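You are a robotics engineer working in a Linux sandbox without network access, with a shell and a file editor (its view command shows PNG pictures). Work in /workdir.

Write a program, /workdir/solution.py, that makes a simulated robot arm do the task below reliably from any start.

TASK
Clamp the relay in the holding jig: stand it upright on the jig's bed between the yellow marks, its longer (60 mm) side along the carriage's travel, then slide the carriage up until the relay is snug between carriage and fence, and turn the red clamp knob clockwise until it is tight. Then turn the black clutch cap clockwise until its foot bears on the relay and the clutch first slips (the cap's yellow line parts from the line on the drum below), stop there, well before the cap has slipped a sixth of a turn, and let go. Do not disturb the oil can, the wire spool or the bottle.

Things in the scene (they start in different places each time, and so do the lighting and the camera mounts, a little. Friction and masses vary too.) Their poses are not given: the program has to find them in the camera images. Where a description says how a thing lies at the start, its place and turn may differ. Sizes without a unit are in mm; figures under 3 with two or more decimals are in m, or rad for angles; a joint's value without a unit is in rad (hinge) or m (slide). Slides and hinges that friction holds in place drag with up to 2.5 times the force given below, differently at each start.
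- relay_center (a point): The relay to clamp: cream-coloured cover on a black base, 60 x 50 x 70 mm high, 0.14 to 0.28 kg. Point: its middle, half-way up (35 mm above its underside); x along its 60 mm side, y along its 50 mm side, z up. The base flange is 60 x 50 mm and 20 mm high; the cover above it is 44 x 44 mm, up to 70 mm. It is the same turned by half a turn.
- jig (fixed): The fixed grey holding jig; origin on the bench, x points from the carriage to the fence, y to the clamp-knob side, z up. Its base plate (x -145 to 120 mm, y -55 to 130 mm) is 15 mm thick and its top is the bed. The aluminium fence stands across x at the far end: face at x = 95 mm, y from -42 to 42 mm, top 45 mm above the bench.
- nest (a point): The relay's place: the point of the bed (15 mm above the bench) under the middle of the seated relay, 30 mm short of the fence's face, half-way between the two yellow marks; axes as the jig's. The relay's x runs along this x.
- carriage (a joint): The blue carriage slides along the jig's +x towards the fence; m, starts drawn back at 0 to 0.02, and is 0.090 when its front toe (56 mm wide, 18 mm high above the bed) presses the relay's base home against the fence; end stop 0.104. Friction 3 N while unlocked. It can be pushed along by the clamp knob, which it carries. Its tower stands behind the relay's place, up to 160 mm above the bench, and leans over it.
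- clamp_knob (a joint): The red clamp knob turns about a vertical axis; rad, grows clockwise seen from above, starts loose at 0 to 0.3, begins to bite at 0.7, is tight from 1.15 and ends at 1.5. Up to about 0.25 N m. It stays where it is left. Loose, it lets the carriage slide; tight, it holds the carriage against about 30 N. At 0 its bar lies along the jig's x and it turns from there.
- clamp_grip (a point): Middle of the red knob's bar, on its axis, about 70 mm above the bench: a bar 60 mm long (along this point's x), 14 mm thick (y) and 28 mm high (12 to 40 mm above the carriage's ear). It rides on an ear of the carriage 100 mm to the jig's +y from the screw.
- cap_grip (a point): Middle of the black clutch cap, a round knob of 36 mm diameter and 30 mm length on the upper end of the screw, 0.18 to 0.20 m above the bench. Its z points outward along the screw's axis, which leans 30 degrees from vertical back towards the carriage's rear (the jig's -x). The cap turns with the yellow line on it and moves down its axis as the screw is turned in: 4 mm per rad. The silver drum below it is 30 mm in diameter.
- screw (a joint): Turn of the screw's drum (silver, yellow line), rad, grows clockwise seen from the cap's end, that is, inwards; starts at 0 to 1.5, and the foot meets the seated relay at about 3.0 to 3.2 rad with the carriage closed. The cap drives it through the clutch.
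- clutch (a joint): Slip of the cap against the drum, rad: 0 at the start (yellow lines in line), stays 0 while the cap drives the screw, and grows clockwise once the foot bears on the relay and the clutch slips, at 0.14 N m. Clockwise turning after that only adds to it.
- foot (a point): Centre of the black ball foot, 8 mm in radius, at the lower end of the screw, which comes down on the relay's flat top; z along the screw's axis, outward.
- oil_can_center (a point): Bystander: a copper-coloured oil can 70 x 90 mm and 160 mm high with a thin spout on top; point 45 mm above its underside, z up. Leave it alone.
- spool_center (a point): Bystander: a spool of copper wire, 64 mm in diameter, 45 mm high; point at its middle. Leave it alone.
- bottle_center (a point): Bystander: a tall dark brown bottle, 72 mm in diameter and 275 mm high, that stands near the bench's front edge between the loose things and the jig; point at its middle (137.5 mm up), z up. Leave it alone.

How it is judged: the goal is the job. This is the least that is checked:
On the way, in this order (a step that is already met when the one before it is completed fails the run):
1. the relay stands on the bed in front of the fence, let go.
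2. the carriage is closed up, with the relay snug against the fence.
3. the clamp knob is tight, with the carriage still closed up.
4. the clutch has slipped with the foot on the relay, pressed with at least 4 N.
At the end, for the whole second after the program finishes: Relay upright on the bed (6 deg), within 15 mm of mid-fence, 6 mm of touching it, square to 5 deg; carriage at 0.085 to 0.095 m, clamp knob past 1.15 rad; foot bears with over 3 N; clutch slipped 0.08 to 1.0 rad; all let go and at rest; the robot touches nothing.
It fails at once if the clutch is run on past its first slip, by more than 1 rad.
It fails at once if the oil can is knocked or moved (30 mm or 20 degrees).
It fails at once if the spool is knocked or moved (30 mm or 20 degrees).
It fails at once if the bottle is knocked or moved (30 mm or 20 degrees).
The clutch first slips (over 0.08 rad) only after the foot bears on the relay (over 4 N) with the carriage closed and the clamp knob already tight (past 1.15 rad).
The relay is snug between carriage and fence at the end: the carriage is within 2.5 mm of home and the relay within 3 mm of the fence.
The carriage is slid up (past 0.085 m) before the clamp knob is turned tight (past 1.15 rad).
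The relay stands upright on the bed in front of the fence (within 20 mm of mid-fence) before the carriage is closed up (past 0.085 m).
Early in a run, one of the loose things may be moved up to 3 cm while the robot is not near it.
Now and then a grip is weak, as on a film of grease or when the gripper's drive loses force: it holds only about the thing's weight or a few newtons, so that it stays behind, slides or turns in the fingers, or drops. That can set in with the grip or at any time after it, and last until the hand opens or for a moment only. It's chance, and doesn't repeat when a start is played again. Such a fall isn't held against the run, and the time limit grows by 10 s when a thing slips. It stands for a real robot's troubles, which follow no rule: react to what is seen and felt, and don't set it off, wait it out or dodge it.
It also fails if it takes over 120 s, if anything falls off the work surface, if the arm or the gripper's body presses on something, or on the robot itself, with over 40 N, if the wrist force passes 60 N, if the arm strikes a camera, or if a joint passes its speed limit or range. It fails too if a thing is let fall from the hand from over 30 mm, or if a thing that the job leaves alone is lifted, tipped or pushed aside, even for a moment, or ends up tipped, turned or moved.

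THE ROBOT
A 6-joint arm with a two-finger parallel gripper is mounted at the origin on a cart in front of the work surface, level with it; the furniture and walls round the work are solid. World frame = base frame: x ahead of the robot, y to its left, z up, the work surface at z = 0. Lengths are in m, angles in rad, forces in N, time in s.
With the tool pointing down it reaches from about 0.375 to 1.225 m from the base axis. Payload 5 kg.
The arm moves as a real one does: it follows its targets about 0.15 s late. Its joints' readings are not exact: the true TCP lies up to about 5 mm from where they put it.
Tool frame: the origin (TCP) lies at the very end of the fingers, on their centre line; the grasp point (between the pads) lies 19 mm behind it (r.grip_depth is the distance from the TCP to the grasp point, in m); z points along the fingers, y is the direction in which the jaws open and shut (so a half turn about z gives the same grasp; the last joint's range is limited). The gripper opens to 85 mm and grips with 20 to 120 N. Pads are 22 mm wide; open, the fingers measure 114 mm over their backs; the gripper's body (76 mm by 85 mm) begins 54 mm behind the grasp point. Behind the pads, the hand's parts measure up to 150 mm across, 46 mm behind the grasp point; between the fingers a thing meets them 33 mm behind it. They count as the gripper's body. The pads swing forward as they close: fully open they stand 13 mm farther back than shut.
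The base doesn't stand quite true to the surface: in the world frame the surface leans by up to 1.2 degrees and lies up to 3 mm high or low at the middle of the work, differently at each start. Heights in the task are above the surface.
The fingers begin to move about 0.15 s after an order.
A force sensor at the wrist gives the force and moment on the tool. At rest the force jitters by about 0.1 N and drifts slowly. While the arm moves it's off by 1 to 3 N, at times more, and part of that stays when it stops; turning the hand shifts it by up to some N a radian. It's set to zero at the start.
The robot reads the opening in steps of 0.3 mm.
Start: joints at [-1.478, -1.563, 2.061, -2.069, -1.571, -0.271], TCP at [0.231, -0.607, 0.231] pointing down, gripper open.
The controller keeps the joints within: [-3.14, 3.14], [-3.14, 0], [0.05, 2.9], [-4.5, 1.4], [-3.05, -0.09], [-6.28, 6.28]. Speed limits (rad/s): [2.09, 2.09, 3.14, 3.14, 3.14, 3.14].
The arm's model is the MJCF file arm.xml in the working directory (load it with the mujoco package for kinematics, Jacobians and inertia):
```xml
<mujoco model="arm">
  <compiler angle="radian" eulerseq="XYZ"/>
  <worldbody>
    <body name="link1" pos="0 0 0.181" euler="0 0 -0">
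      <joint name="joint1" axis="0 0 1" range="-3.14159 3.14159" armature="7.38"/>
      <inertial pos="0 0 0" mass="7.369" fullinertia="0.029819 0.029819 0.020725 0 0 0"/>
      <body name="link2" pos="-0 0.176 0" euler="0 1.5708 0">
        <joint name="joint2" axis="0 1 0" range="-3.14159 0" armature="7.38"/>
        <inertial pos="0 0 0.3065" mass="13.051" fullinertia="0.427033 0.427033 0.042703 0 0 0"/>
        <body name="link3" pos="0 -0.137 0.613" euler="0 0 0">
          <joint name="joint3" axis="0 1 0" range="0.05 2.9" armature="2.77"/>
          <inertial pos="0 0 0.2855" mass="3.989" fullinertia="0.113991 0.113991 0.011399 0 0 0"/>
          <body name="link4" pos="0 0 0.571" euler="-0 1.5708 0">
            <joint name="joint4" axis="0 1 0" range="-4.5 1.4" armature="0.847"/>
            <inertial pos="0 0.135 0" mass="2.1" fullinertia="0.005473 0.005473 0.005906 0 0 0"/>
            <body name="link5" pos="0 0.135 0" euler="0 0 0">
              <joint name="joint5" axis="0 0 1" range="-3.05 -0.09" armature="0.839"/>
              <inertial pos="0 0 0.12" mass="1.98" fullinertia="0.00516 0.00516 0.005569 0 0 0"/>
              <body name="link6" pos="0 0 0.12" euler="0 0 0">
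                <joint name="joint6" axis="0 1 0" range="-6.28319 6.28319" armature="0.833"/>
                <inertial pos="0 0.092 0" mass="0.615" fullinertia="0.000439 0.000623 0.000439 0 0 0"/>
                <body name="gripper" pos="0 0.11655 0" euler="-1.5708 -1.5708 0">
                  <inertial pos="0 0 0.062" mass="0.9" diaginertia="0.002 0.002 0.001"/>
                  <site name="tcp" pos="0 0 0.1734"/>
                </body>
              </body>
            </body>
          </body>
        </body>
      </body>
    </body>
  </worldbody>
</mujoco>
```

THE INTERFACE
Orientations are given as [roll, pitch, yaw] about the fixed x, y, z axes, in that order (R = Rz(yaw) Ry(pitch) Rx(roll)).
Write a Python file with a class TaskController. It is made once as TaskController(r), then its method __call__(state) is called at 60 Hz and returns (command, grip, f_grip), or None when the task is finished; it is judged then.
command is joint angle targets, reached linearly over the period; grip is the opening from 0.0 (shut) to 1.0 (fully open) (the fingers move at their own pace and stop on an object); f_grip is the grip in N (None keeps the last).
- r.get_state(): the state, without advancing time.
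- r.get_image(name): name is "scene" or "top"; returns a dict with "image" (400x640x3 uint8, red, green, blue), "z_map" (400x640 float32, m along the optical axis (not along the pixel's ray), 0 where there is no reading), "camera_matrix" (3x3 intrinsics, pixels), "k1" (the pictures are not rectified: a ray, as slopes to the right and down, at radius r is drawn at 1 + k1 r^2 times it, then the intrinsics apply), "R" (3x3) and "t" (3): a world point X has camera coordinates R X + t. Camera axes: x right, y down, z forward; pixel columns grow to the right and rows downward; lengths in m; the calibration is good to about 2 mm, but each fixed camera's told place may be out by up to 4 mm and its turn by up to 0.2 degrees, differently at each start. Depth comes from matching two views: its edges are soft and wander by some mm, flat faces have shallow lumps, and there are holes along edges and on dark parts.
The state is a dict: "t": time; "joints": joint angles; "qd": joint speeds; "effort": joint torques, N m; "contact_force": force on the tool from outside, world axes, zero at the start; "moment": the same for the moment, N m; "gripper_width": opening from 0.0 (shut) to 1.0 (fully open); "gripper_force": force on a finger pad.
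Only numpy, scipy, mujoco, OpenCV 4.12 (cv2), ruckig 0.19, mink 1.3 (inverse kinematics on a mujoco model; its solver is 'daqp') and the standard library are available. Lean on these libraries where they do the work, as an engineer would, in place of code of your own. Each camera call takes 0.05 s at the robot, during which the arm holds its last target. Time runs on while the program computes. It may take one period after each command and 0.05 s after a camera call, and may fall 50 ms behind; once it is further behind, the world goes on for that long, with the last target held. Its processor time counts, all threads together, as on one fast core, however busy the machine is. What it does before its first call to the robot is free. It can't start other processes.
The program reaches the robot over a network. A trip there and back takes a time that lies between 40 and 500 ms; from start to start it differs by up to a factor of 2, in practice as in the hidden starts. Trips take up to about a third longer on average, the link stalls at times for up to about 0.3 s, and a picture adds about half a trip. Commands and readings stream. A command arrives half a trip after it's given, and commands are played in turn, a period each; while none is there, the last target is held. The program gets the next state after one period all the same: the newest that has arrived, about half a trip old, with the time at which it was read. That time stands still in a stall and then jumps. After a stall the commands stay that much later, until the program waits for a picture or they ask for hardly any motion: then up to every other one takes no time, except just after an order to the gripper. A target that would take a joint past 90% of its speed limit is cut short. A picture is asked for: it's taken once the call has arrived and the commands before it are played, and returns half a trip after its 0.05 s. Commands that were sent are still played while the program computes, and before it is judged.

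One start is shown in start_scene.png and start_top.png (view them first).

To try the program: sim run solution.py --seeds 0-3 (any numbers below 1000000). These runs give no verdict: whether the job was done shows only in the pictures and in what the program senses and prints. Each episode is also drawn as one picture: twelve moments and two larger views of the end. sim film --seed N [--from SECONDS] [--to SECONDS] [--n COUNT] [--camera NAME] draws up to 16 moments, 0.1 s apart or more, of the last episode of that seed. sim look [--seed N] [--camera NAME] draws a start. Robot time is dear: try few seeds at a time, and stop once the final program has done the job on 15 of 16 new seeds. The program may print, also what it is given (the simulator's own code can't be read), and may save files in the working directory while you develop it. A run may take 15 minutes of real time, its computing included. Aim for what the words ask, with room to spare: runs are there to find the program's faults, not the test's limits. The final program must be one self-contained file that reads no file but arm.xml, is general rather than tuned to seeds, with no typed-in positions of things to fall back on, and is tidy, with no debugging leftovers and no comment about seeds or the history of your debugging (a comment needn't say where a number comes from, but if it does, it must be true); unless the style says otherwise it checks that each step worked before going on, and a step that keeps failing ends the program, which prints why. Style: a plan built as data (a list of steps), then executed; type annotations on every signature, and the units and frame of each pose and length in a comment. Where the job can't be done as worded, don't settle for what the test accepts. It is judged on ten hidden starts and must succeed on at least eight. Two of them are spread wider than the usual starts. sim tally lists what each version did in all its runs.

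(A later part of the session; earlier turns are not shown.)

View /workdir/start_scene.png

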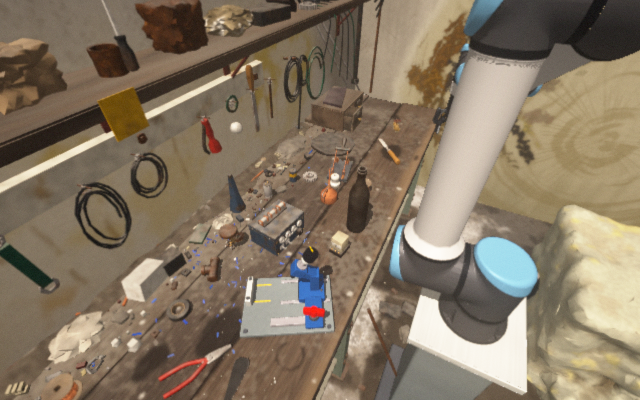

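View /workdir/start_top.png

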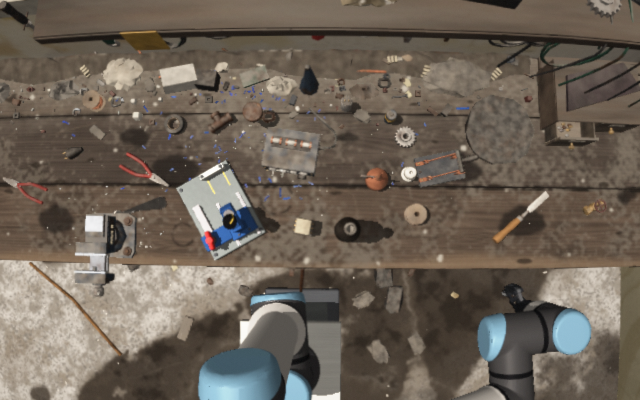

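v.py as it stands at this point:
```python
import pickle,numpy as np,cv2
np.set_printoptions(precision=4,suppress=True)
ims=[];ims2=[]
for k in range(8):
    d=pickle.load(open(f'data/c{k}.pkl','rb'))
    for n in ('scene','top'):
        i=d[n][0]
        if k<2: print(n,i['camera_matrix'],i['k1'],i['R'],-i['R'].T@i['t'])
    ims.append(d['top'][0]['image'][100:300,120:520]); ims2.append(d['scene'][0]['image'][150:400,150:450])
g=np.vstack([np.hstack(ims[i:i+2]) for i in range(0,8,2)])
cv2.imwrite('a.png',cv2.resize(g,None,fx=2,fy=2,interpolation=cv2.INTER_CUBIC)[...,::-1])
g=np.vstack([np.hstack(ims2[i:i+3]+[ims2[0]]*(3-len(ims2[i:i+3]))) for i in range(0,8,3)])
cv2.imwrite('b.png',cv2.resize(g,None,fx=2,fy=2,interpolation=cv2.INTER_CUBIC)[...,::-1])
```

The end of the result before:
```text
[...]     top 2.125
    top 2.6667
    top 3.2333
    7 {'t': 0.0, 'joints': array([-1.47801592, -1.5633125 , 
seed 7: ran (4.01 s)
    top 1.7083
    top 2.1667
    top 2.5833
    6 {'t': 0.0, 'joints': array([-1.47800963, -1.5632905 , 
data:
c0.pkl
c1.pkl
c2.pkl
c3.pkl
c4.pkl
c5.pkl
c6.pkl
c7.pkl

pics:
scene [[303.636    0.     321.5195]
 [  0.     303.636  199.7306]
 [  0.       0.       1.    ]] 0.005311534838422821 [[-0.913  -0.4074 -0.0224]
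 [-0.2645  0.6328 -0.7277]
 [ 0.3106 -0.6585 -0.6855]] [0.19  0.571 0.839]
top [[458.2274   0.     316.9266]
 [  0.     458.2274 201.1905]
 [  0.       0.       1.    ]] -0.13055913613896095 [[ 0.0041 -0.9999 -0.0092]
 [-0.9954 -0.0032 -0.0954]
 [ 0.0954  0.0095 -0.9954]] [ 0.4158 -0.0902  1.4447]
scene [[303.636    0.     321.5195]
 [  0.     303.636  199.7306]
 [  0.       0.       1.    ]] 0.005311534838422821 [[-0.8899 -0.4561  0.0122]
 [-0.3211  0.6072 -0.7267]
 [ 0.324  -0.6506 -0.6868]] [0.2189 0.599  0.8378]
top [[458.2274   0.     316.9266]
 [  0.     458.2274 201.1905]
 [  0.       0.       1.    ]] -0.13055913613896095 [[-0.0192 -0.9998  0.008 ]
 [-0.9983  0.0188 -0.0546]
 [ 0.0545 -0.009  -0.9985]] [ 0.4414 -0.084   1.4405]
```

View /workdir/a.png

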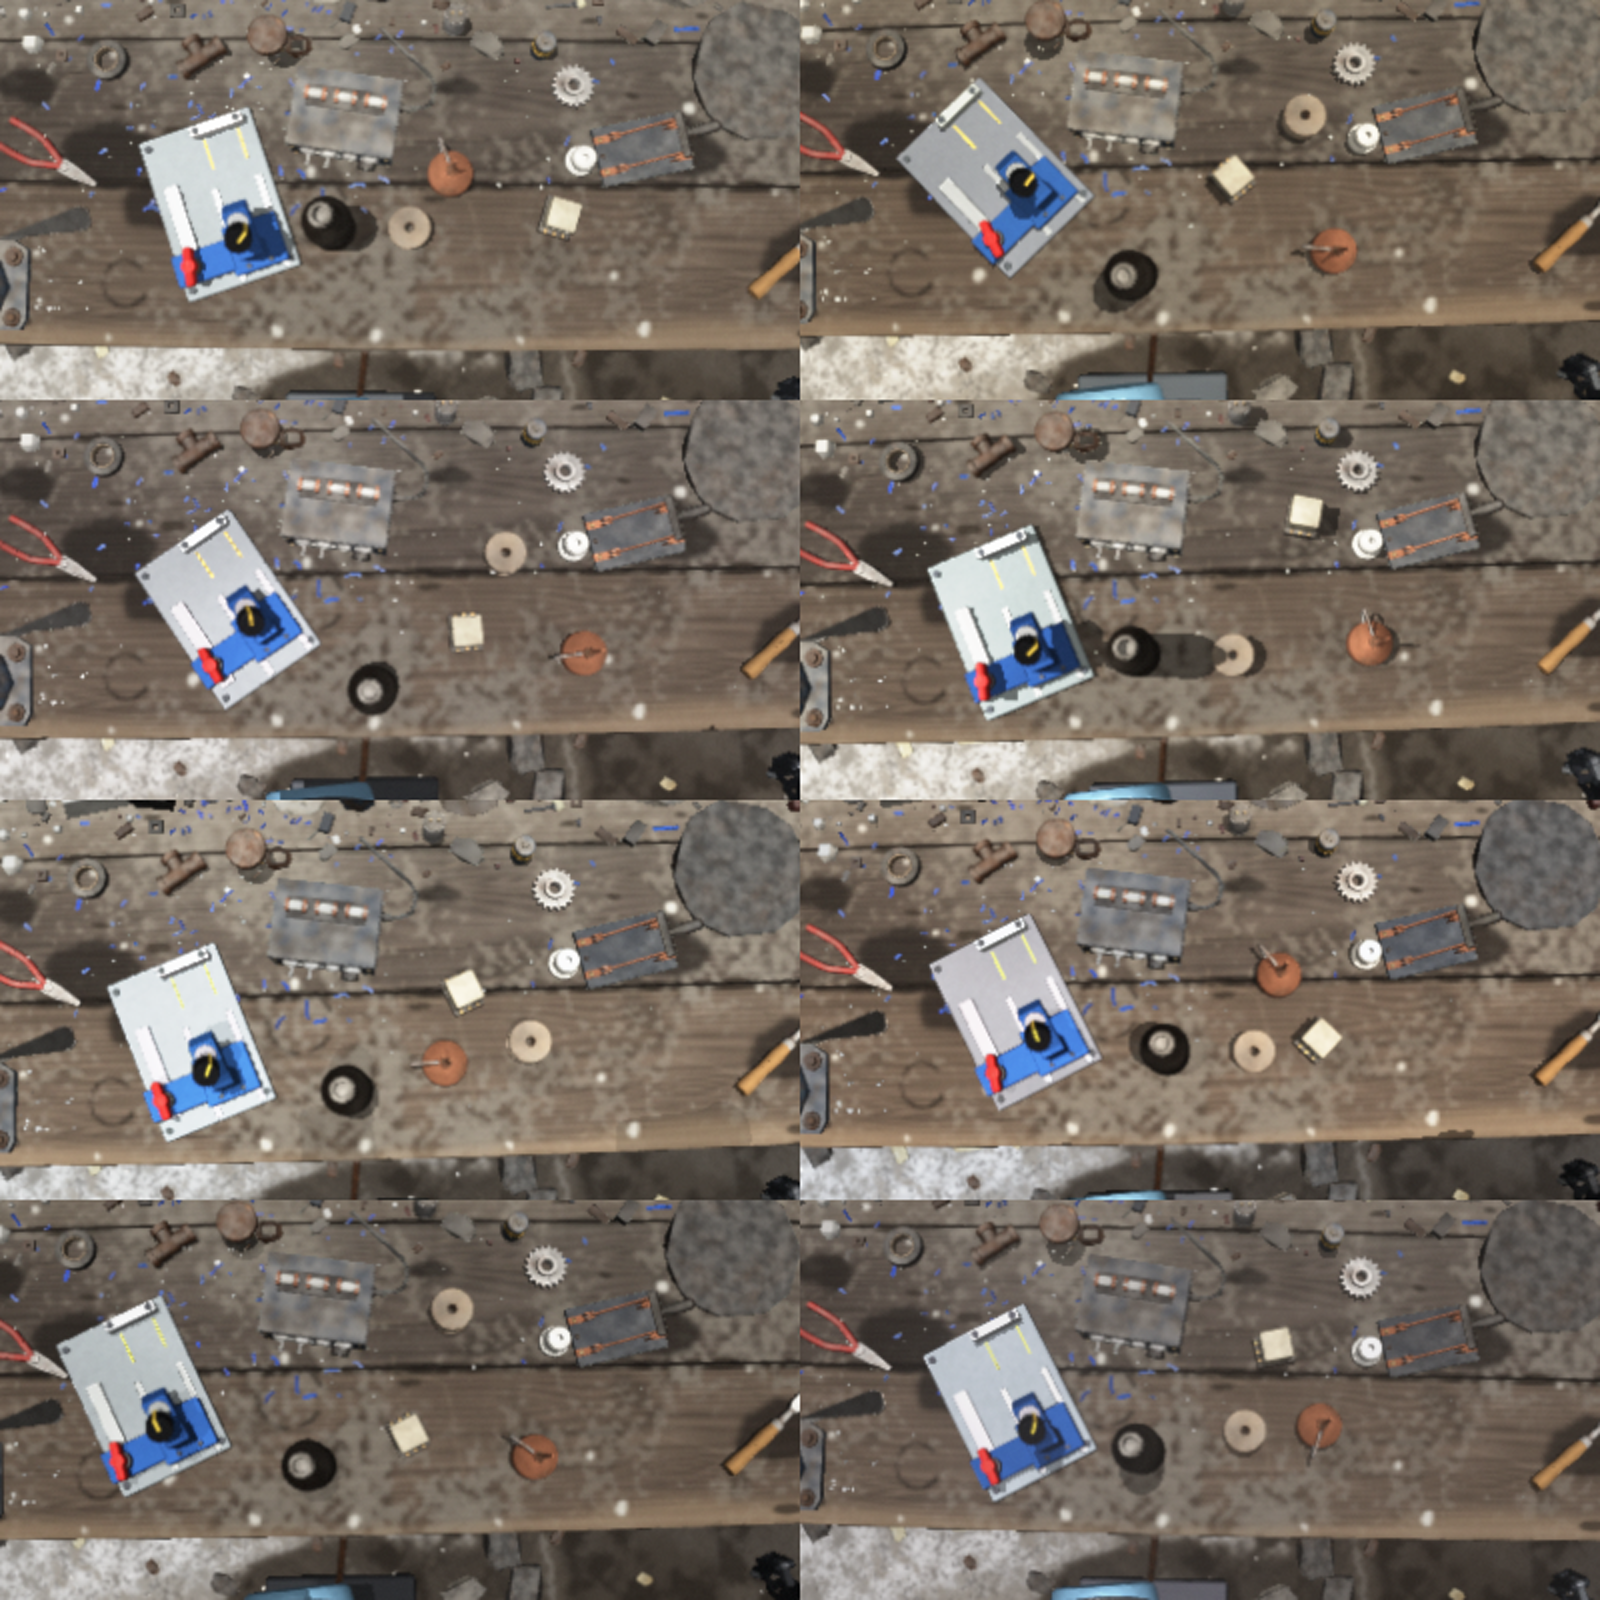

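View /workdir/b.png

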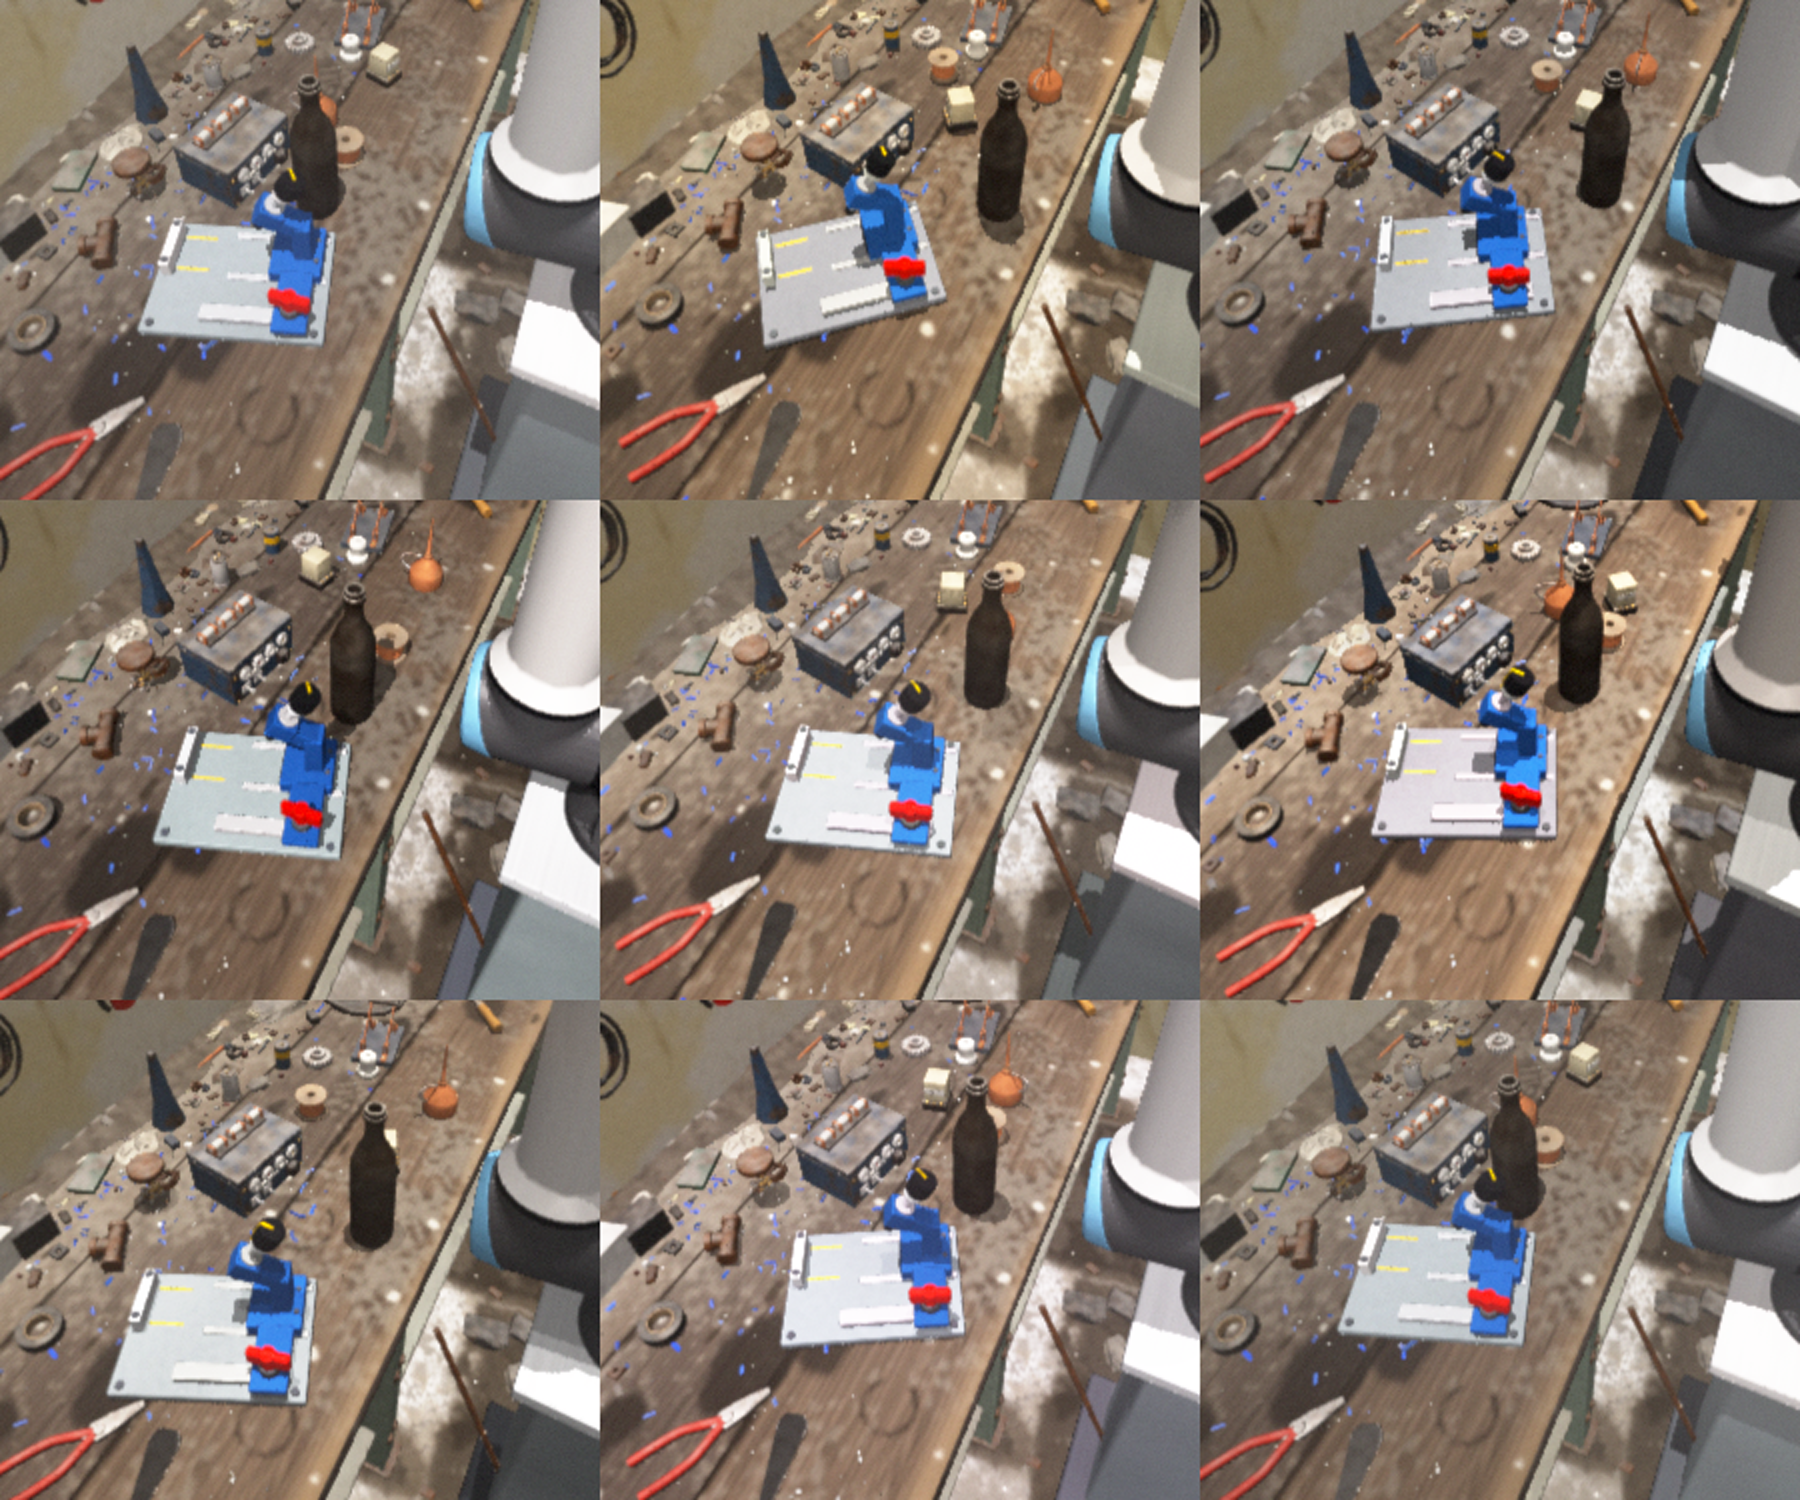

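```bash
cd /workdir; cat > common.py <<'E'
import pickle,numpy as np,cv2
np.set_printoptions(precision=4,suppress=True,linewidth=170)
def load(k): return pickle.load(open(f'data/c{k}.pkl','rb'))
def rays(i):
    K=i['camera_matrix'];v,u=np.mgrid[:400,:640]
    x=(u-K[0,2])/K[0,0];y=(v-K[1,2])/K[1,1];a,b=x,y
    for _ in range(12):
        f=1+i['k1']*(a*a+b*b);a=x/f;b=y/f
    return np.stack([a,b,np.ones_like(a)],-1)
def cloud(i):
    return (rays(i)*i['z_map'][...,None]-i['t'])@i['R']
def proj(i,X):
    c=X@i['R'].T+i['t'];s=c[...,:2]/c[...,2:];s=s*(1+i['k1']*(s*s).sum(-1,keepdims=True));K=i['camera_matrix']
    return s*[K[0,0],K[1,1]]+K[:2,2]
E
cat > v.py <<'E'
from common import *
d=load(1)
rows=[]
for n,sl in (('top',np.s_[120:270,160:410]),('scene',np.s_[180:330,180:430])):
    i=d[n][0];P=cloud(i);z=P[...,2]
    c=cv2.applyColorMap(np.clip((z+.02)/.2*255,0,255).astype('u1'),cv2.COLORMAP_TURBO);c[i['z_map']==0]=0
    rows.append(np.hstack([i['image'][sl][...,::-1],c[sl]]))
    a=d[n][0]['z_map'][sl];b=d[n][1]['z_map'][sl];m=(a>0)&(b>0);print(np.percentile(abs(a-b)[m],[50,90]),np.std(d[n][0]['image'][sl].astype(float)-d[n][1]['image'][sl]))
cv2.imwrite('a.png',cv2.resize(np.vstack(rows),None,fx=4,fy=4,interpolation=cv2.INTER_NEAREST))
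out=[]
for k in range(8):
    d=load(k);i=d['top'][0];P=cloud(i);im=np.mean([x['image'] for x in d['top']],0)
    m=(abs(P[...,2]-.07)<.012)&(im[...,1]>170)&(im[...,0]-im[...,2]>15)&(i['z_map']>0)&(P[...,0]>.4)&(P[...,0]<.8)&(P[...,1]<.1)&(P[...,1]>-.5)
    n,l,s,c=cv2.connectedComponentsWithStats(m.astype('u1'));j=1+s[1:,4].argmax();u,v=c[j].astype(int);print(P[v,u],s[j])
    a=cv2.resize(im[v-20:v+20,u-20:u+20].astype('u1'),(400,400),interpolation=cv2.INTER_CUBIC)
    u,v=proj(d['scene'][0],P[v,u]-[0,0,.03]).astype(int);im=np.mean([x['image'] for x in d['scene']],0)
    b=cv2.resize(im[v-20:v+20,u-20:u+20].astype('u1'),(400,400),interpolation=cv2.INTER_CUBIC)
    out.append(np.vstack([a,b]))
cv2.imwrite('b.png',np.vstack([np.hstack(out[:4]),np.hstack(out[4:])])[...,::-1])
E
python v.py; sim look --seed 1 --camera foo; sim film --seed 1 --n 2 --camera foo; ls pics
```

View /workdir/a.png

View /workdir/b.png

```text
[0.0035 0.0089] 1.1051446211243123
[0.0025 0.0075] 2.701948520919443
[ 0.5278 -0.3312  0.0681] [394 202  15  14 153]
[ 0.552  -0.1514  0.0671] [329 183  15  14 108]
[ 0.4827 -0.1942  0.064 ] [347 210  12  13 116]
[ 0.6661 -0.2645  0.0652] [366 150  14  13 145]
[ 0.5735 -0.2027  0.0659] [345 188  13  13 118]
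[ 0.483  -0.2856  0.062 ] [373 212  15  14 109]
[ 0.4777 -0.1314  0.0776] [318 209  12  17 139]
[ 0.6195 -0.2159  0.0766] [351 166  13  14 134]
refused: cameras: scene, top
refused: cameras: scene, top
```

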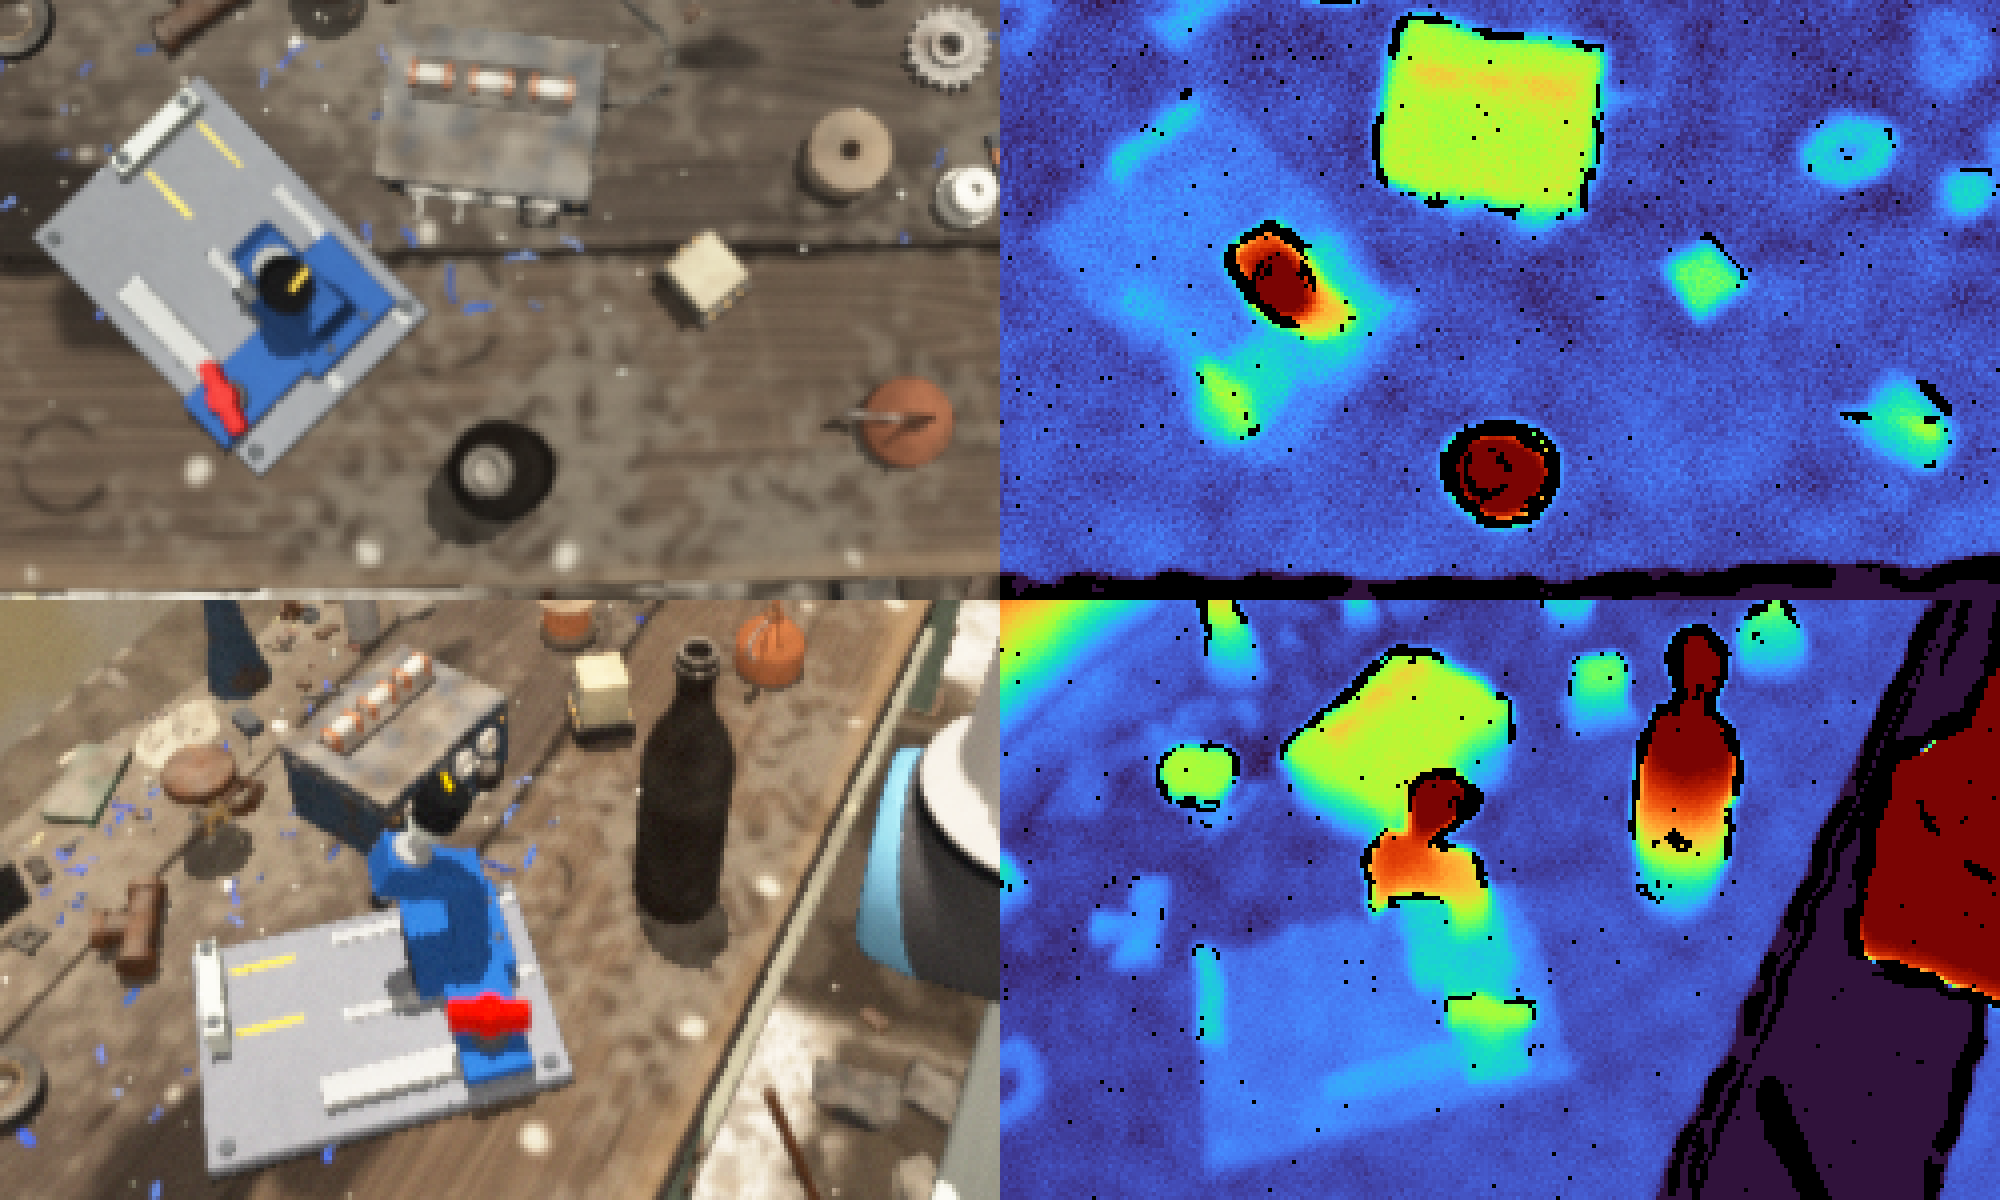

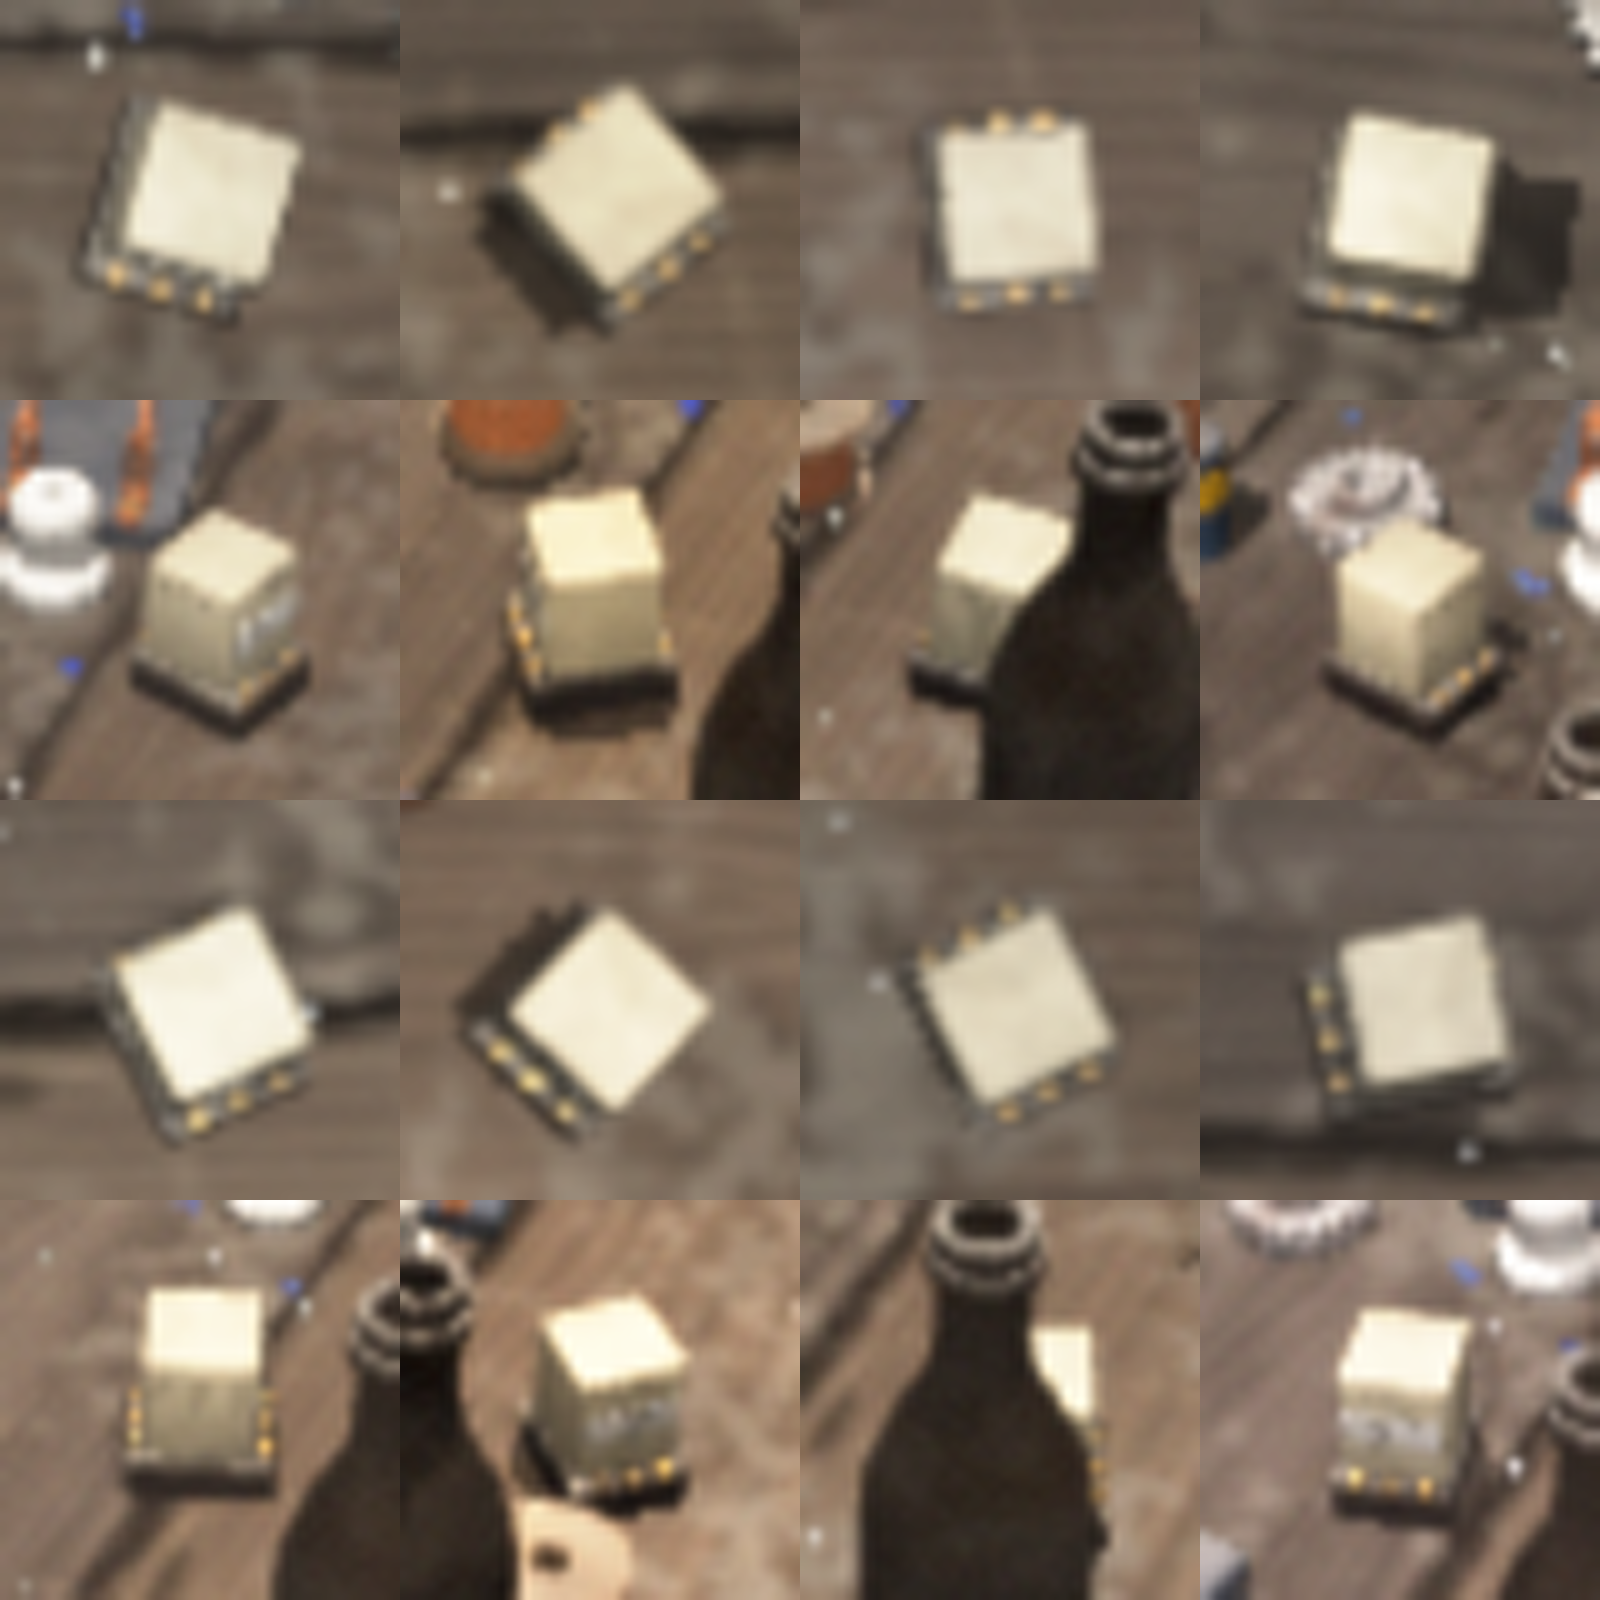

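```bash
cd /workdir; cat > v.py <<'E'
from common import *
from scipy.optimize import least_squares
from scipy.ndimage import map_coordinates as mc
def plane(i):
    P=cloud(i);m=(i['z_map']>0)&(P[...,0]>.38)&(P[...,0]<.8)&(abs(P[...,1])<.55)&(abs(P[...,2])<.03);p=P[m]
    A=np.c_[p[:,0]-.55,p[:,1],np.ones(len(p))];k=np.ones(len(p),bool)
    for t in(.015,.01,.007,.006,.006,.006):
        c=np.linalg.lstsq(A[k],p[k,2],rcond=None)[0];k=abs(A@c-p[:,2])<t
    return c
def avg(L):
    i=dict(L[0]);i['image']=np.mean([x['image'] for x in L],0).astype('f4');z=np.array([x['z_map'] for x in L]);i['z_map']=z.sum(0)/np.maximum((z>0).sum(0),1);return i
def samp(im,uv): return mc(im,[uv[...,1],uv[...,0]],order=1)
def tow(c,p,X):
    n=np.array([-c[0],-c[1],1]);n/=np.linalg.norm(n);ex=np.cross([0,1,0],n);ex/=np.linalg.norm(ex);B=np.c_[ex,np.cross(n,ex),n]
    cs,sn=np.cos(p[2]),np.sin(p[2]);Y=X@np.array([[cs,sn,0],[-sn,cs,0],[0,0,1]])+[p[0],p[1],0]
    return Y@B.T+[0,0,c[2]-.55*c[0]]
t=np.linspace(.05,.95,40)[:,None];C=np.array([[-.145,-.055,.015],[.12,-.055,.015],[.12,.13,.015],[-.145,.13,.015]])
E=np.vstack([C[j]+(C[(j+1)%4]-C[j])*t for j in range(4)]);N=np.repeat([[0,-1,0],[1,0,0],[0,1,0],[-1,0,0]],40,0).astype(float)
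res={}
rows=[];pc=[]
for k in range(8):
    d=load(k);row=[]
    for n in('top','scene'):
        i=avg(d[n]);c=plane(i);im=i['image'];P=cloud(i)
        red=(im[...,0]>2*im[...,1])&(im[...,0]>120)&(abs(P[...,2]-.075)<.025)&(P[...,0]<.7)&(abs(P[...,1]-.2)<.3)
        kn=np.median(P[red],0);g=im[...,2]
        best=(-1,)
        for yaw in np.arange(-.5,1.5,.025):
            for x in np.arange(-.13,-.05,.004):
                o=kn[:2]-np.array([[np.cos(yaw),-np.sin(yaw)],[np.sin(yaw),np.cos(yaw)]])@[x,.1];p=[*o,yaw]
                s=np.clip(samp(g,proj(i,tow(c,p,E-N*.006)))-samp(g,proj(i,tow(c,p,E+N*.006))),0,50).mean()
                if s>best[0]:best=(s,p)
        p=np.array(best[1])
        for it in range(4):
            o=np.arange(-.009,.0091,.0005);pr=samp(g,proj(i,tow(c,p,E[:,None]+N[:,None]*o[None,:,None])))
            gr=np.maximum(pr[:,:-4]-pr[:,4:],0);w=np.maximum(gr-.5*gr.max(1,keepdims=True),0);e=(w*o[2:-2]).sum(1)/(w.sum(1)+1e-9);ok=gr.max(1)>15
            A=np.c_[N[:,:2],E[:,0]*N[:,1]-E[:,1]*N[:,0],np.ones(len(E))]
            x=least_squares(lambda x:(A@x-e)[ok],np.zeros(4),loss='cauchy',f_scale=.0007).x
            cs,sn=np.cos(p[2]),np.sin(p[2]);p+=[cs*x[0]-sn*x[1],sn*x[0]+cs*x[1],x[2]]
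        print(k,n,c,p,[round(1e3*np.median(e[j*40:j*40+40]),1) for j in range(4)],round(best[0]))
        res[k,n]=(c,p)
        xs,ys=np.meshgrid(np.arange(-.16,.14,.0005),np.arange(.15,-.08,-.0005))
        for z in (.015,.085):
            uv=proj(i,tow(c,p,np.stack([xs,ys,xs*0+z],-1))).astype('f4')
            o=cv2.remap(im,uv[...,0],uv[...,1],cv2.INTER_CUBIC).clip(0,255).astype('u1')
            o[::100,::5]=255;o[::5,20::100]=255
            row.append(o)
        O=tow(c,p,np.zeros(3));Rj=tow(c,p,np.eye(3))-O
        pc.append(((P[i['z_map']>0]-O)@Rj.T,im[i['z_map']>0]))
    rows.append(np.hstack(row))
cv2.imwrite('a.png',np.vstack(rows[:4])[...,::-1]);pickle.dump((res,pc),open('data/res.pkl','wb'))
E
python v.py; python -c "import matplotlib"
```

View /workdir/a.png

```text
0 top [0.0028 0.013  0.0032] [0.5752 0.1693 0.3337] [np.float64(-0.2), np.float64(-0.9), np.float64(0.1), np.float64(-0.7)] 48
0 scene [-0.0019  0.0137  0.0056] [0.5676 0.1719 0.343 ] [np.float64(0.0), np.float64(-2.4), np.float64(0.4), np.float64(0.6)] 45
1 top [-0.0175  0.0013 -0.0027] [0.6021 0.1991 0.7581] [np.float64(-0.6), np.float64(-0.4), np.float64(-0.5), np.float64(-0.4)] 49
1 scene [-0.0154 -0.0001 -0.0037] [0.6053 0.1962 0.7585] [np.float64(0.1), np.float64(-1.3), np.float64(0.5), np.float64(-1.3)] 48
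2 top [ 0.0205  0.0041 -0.0099] [0.5596 0.1578 0.592 ] [np.float64(0.1), np.float64(0.0), np.float64(0.2), np.float64(0.0)] 49
2 scene [ 0.0222  0.002  -0.0007] [0.5604 0.1603 0.5916] [np.float64(0.0), np.float64(-1.0), np.float64(-0.2), np.float64(-1.3)] 45
3 top [0.0077 0.0165 0.0039] [0.5398 0.1771 0.3691] [np.float64(-0.3), np.float64(-1.0), np.float64(-0.2), np.float64(-1.0)] 49
3 scene [ 0.0047  0.0165 -0.0027] [0.534  0.1857 0.3772] [np.float64(2.5), np.float64(-0.9), np.float64(-0.7), np.float64(-0.9)] 45
4 top [-0.0159 -0.0032 -0.0046] [0.5341 0.1922 0.3616] [np.float64(-0.2), np.float64(-0.4), np.float64(-0.2), np.float64(-0.4)] 49
4 scene [-0.013  -0.005   0.0059] [0.536  0.1932 0.3731] [np.float64(0.2), np.float64(-1.6), np.float64(0.1), np.float64(-0.3)] 46
5 top [ 0.0004  0.0183 -0.0009] [0.5646 0.1691 0.4564] [np.float64(-0.7), np.float64(-1.3), np.float64(-0.3), np.float64(-1.3)] 49
5 scene [-0.001   0.0156  0.0016] [0.5689 0.1707 0.4596] [np.float64(0.0), np.float64(-1.4), np.float64(-0.0), np.float64(-0.3)] 45
6 top [0.014  0.0176 0.0051] [0.5727 0.2499 0.4316] [np.float64(-0.8), np.float64(-0.8), np.float64(-0.6), np.float64(-0.7)] 47
6 scene [0.0089 0.0153 0.0052] [0.5675 0.253  0.4305] [np.float64(-0.5), np.float64(-0.4), np.float64(-0.7), np.float64(-0.9)] 43
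7 top [-0.0109  0.0012  0.005 ] [0.5559 0.1729 0.4993] [np.float64(-0.6), np.float64(-0.8), np.float64(-0.5), np.float64(-0.8)] 49
7 scene [-0.013   0.0016  0.0034] [0.5582 0.1767 0.5011] [np.float64(0.8), np.float64(-0.5), np.float64(0.2), np.float64(-0.6)] 46
Traceback (most recent call last):
  File "<string>", line 1, in <module>
    import matplotlib
ModuleNotFoundError: No module named 'matplotlib'
```

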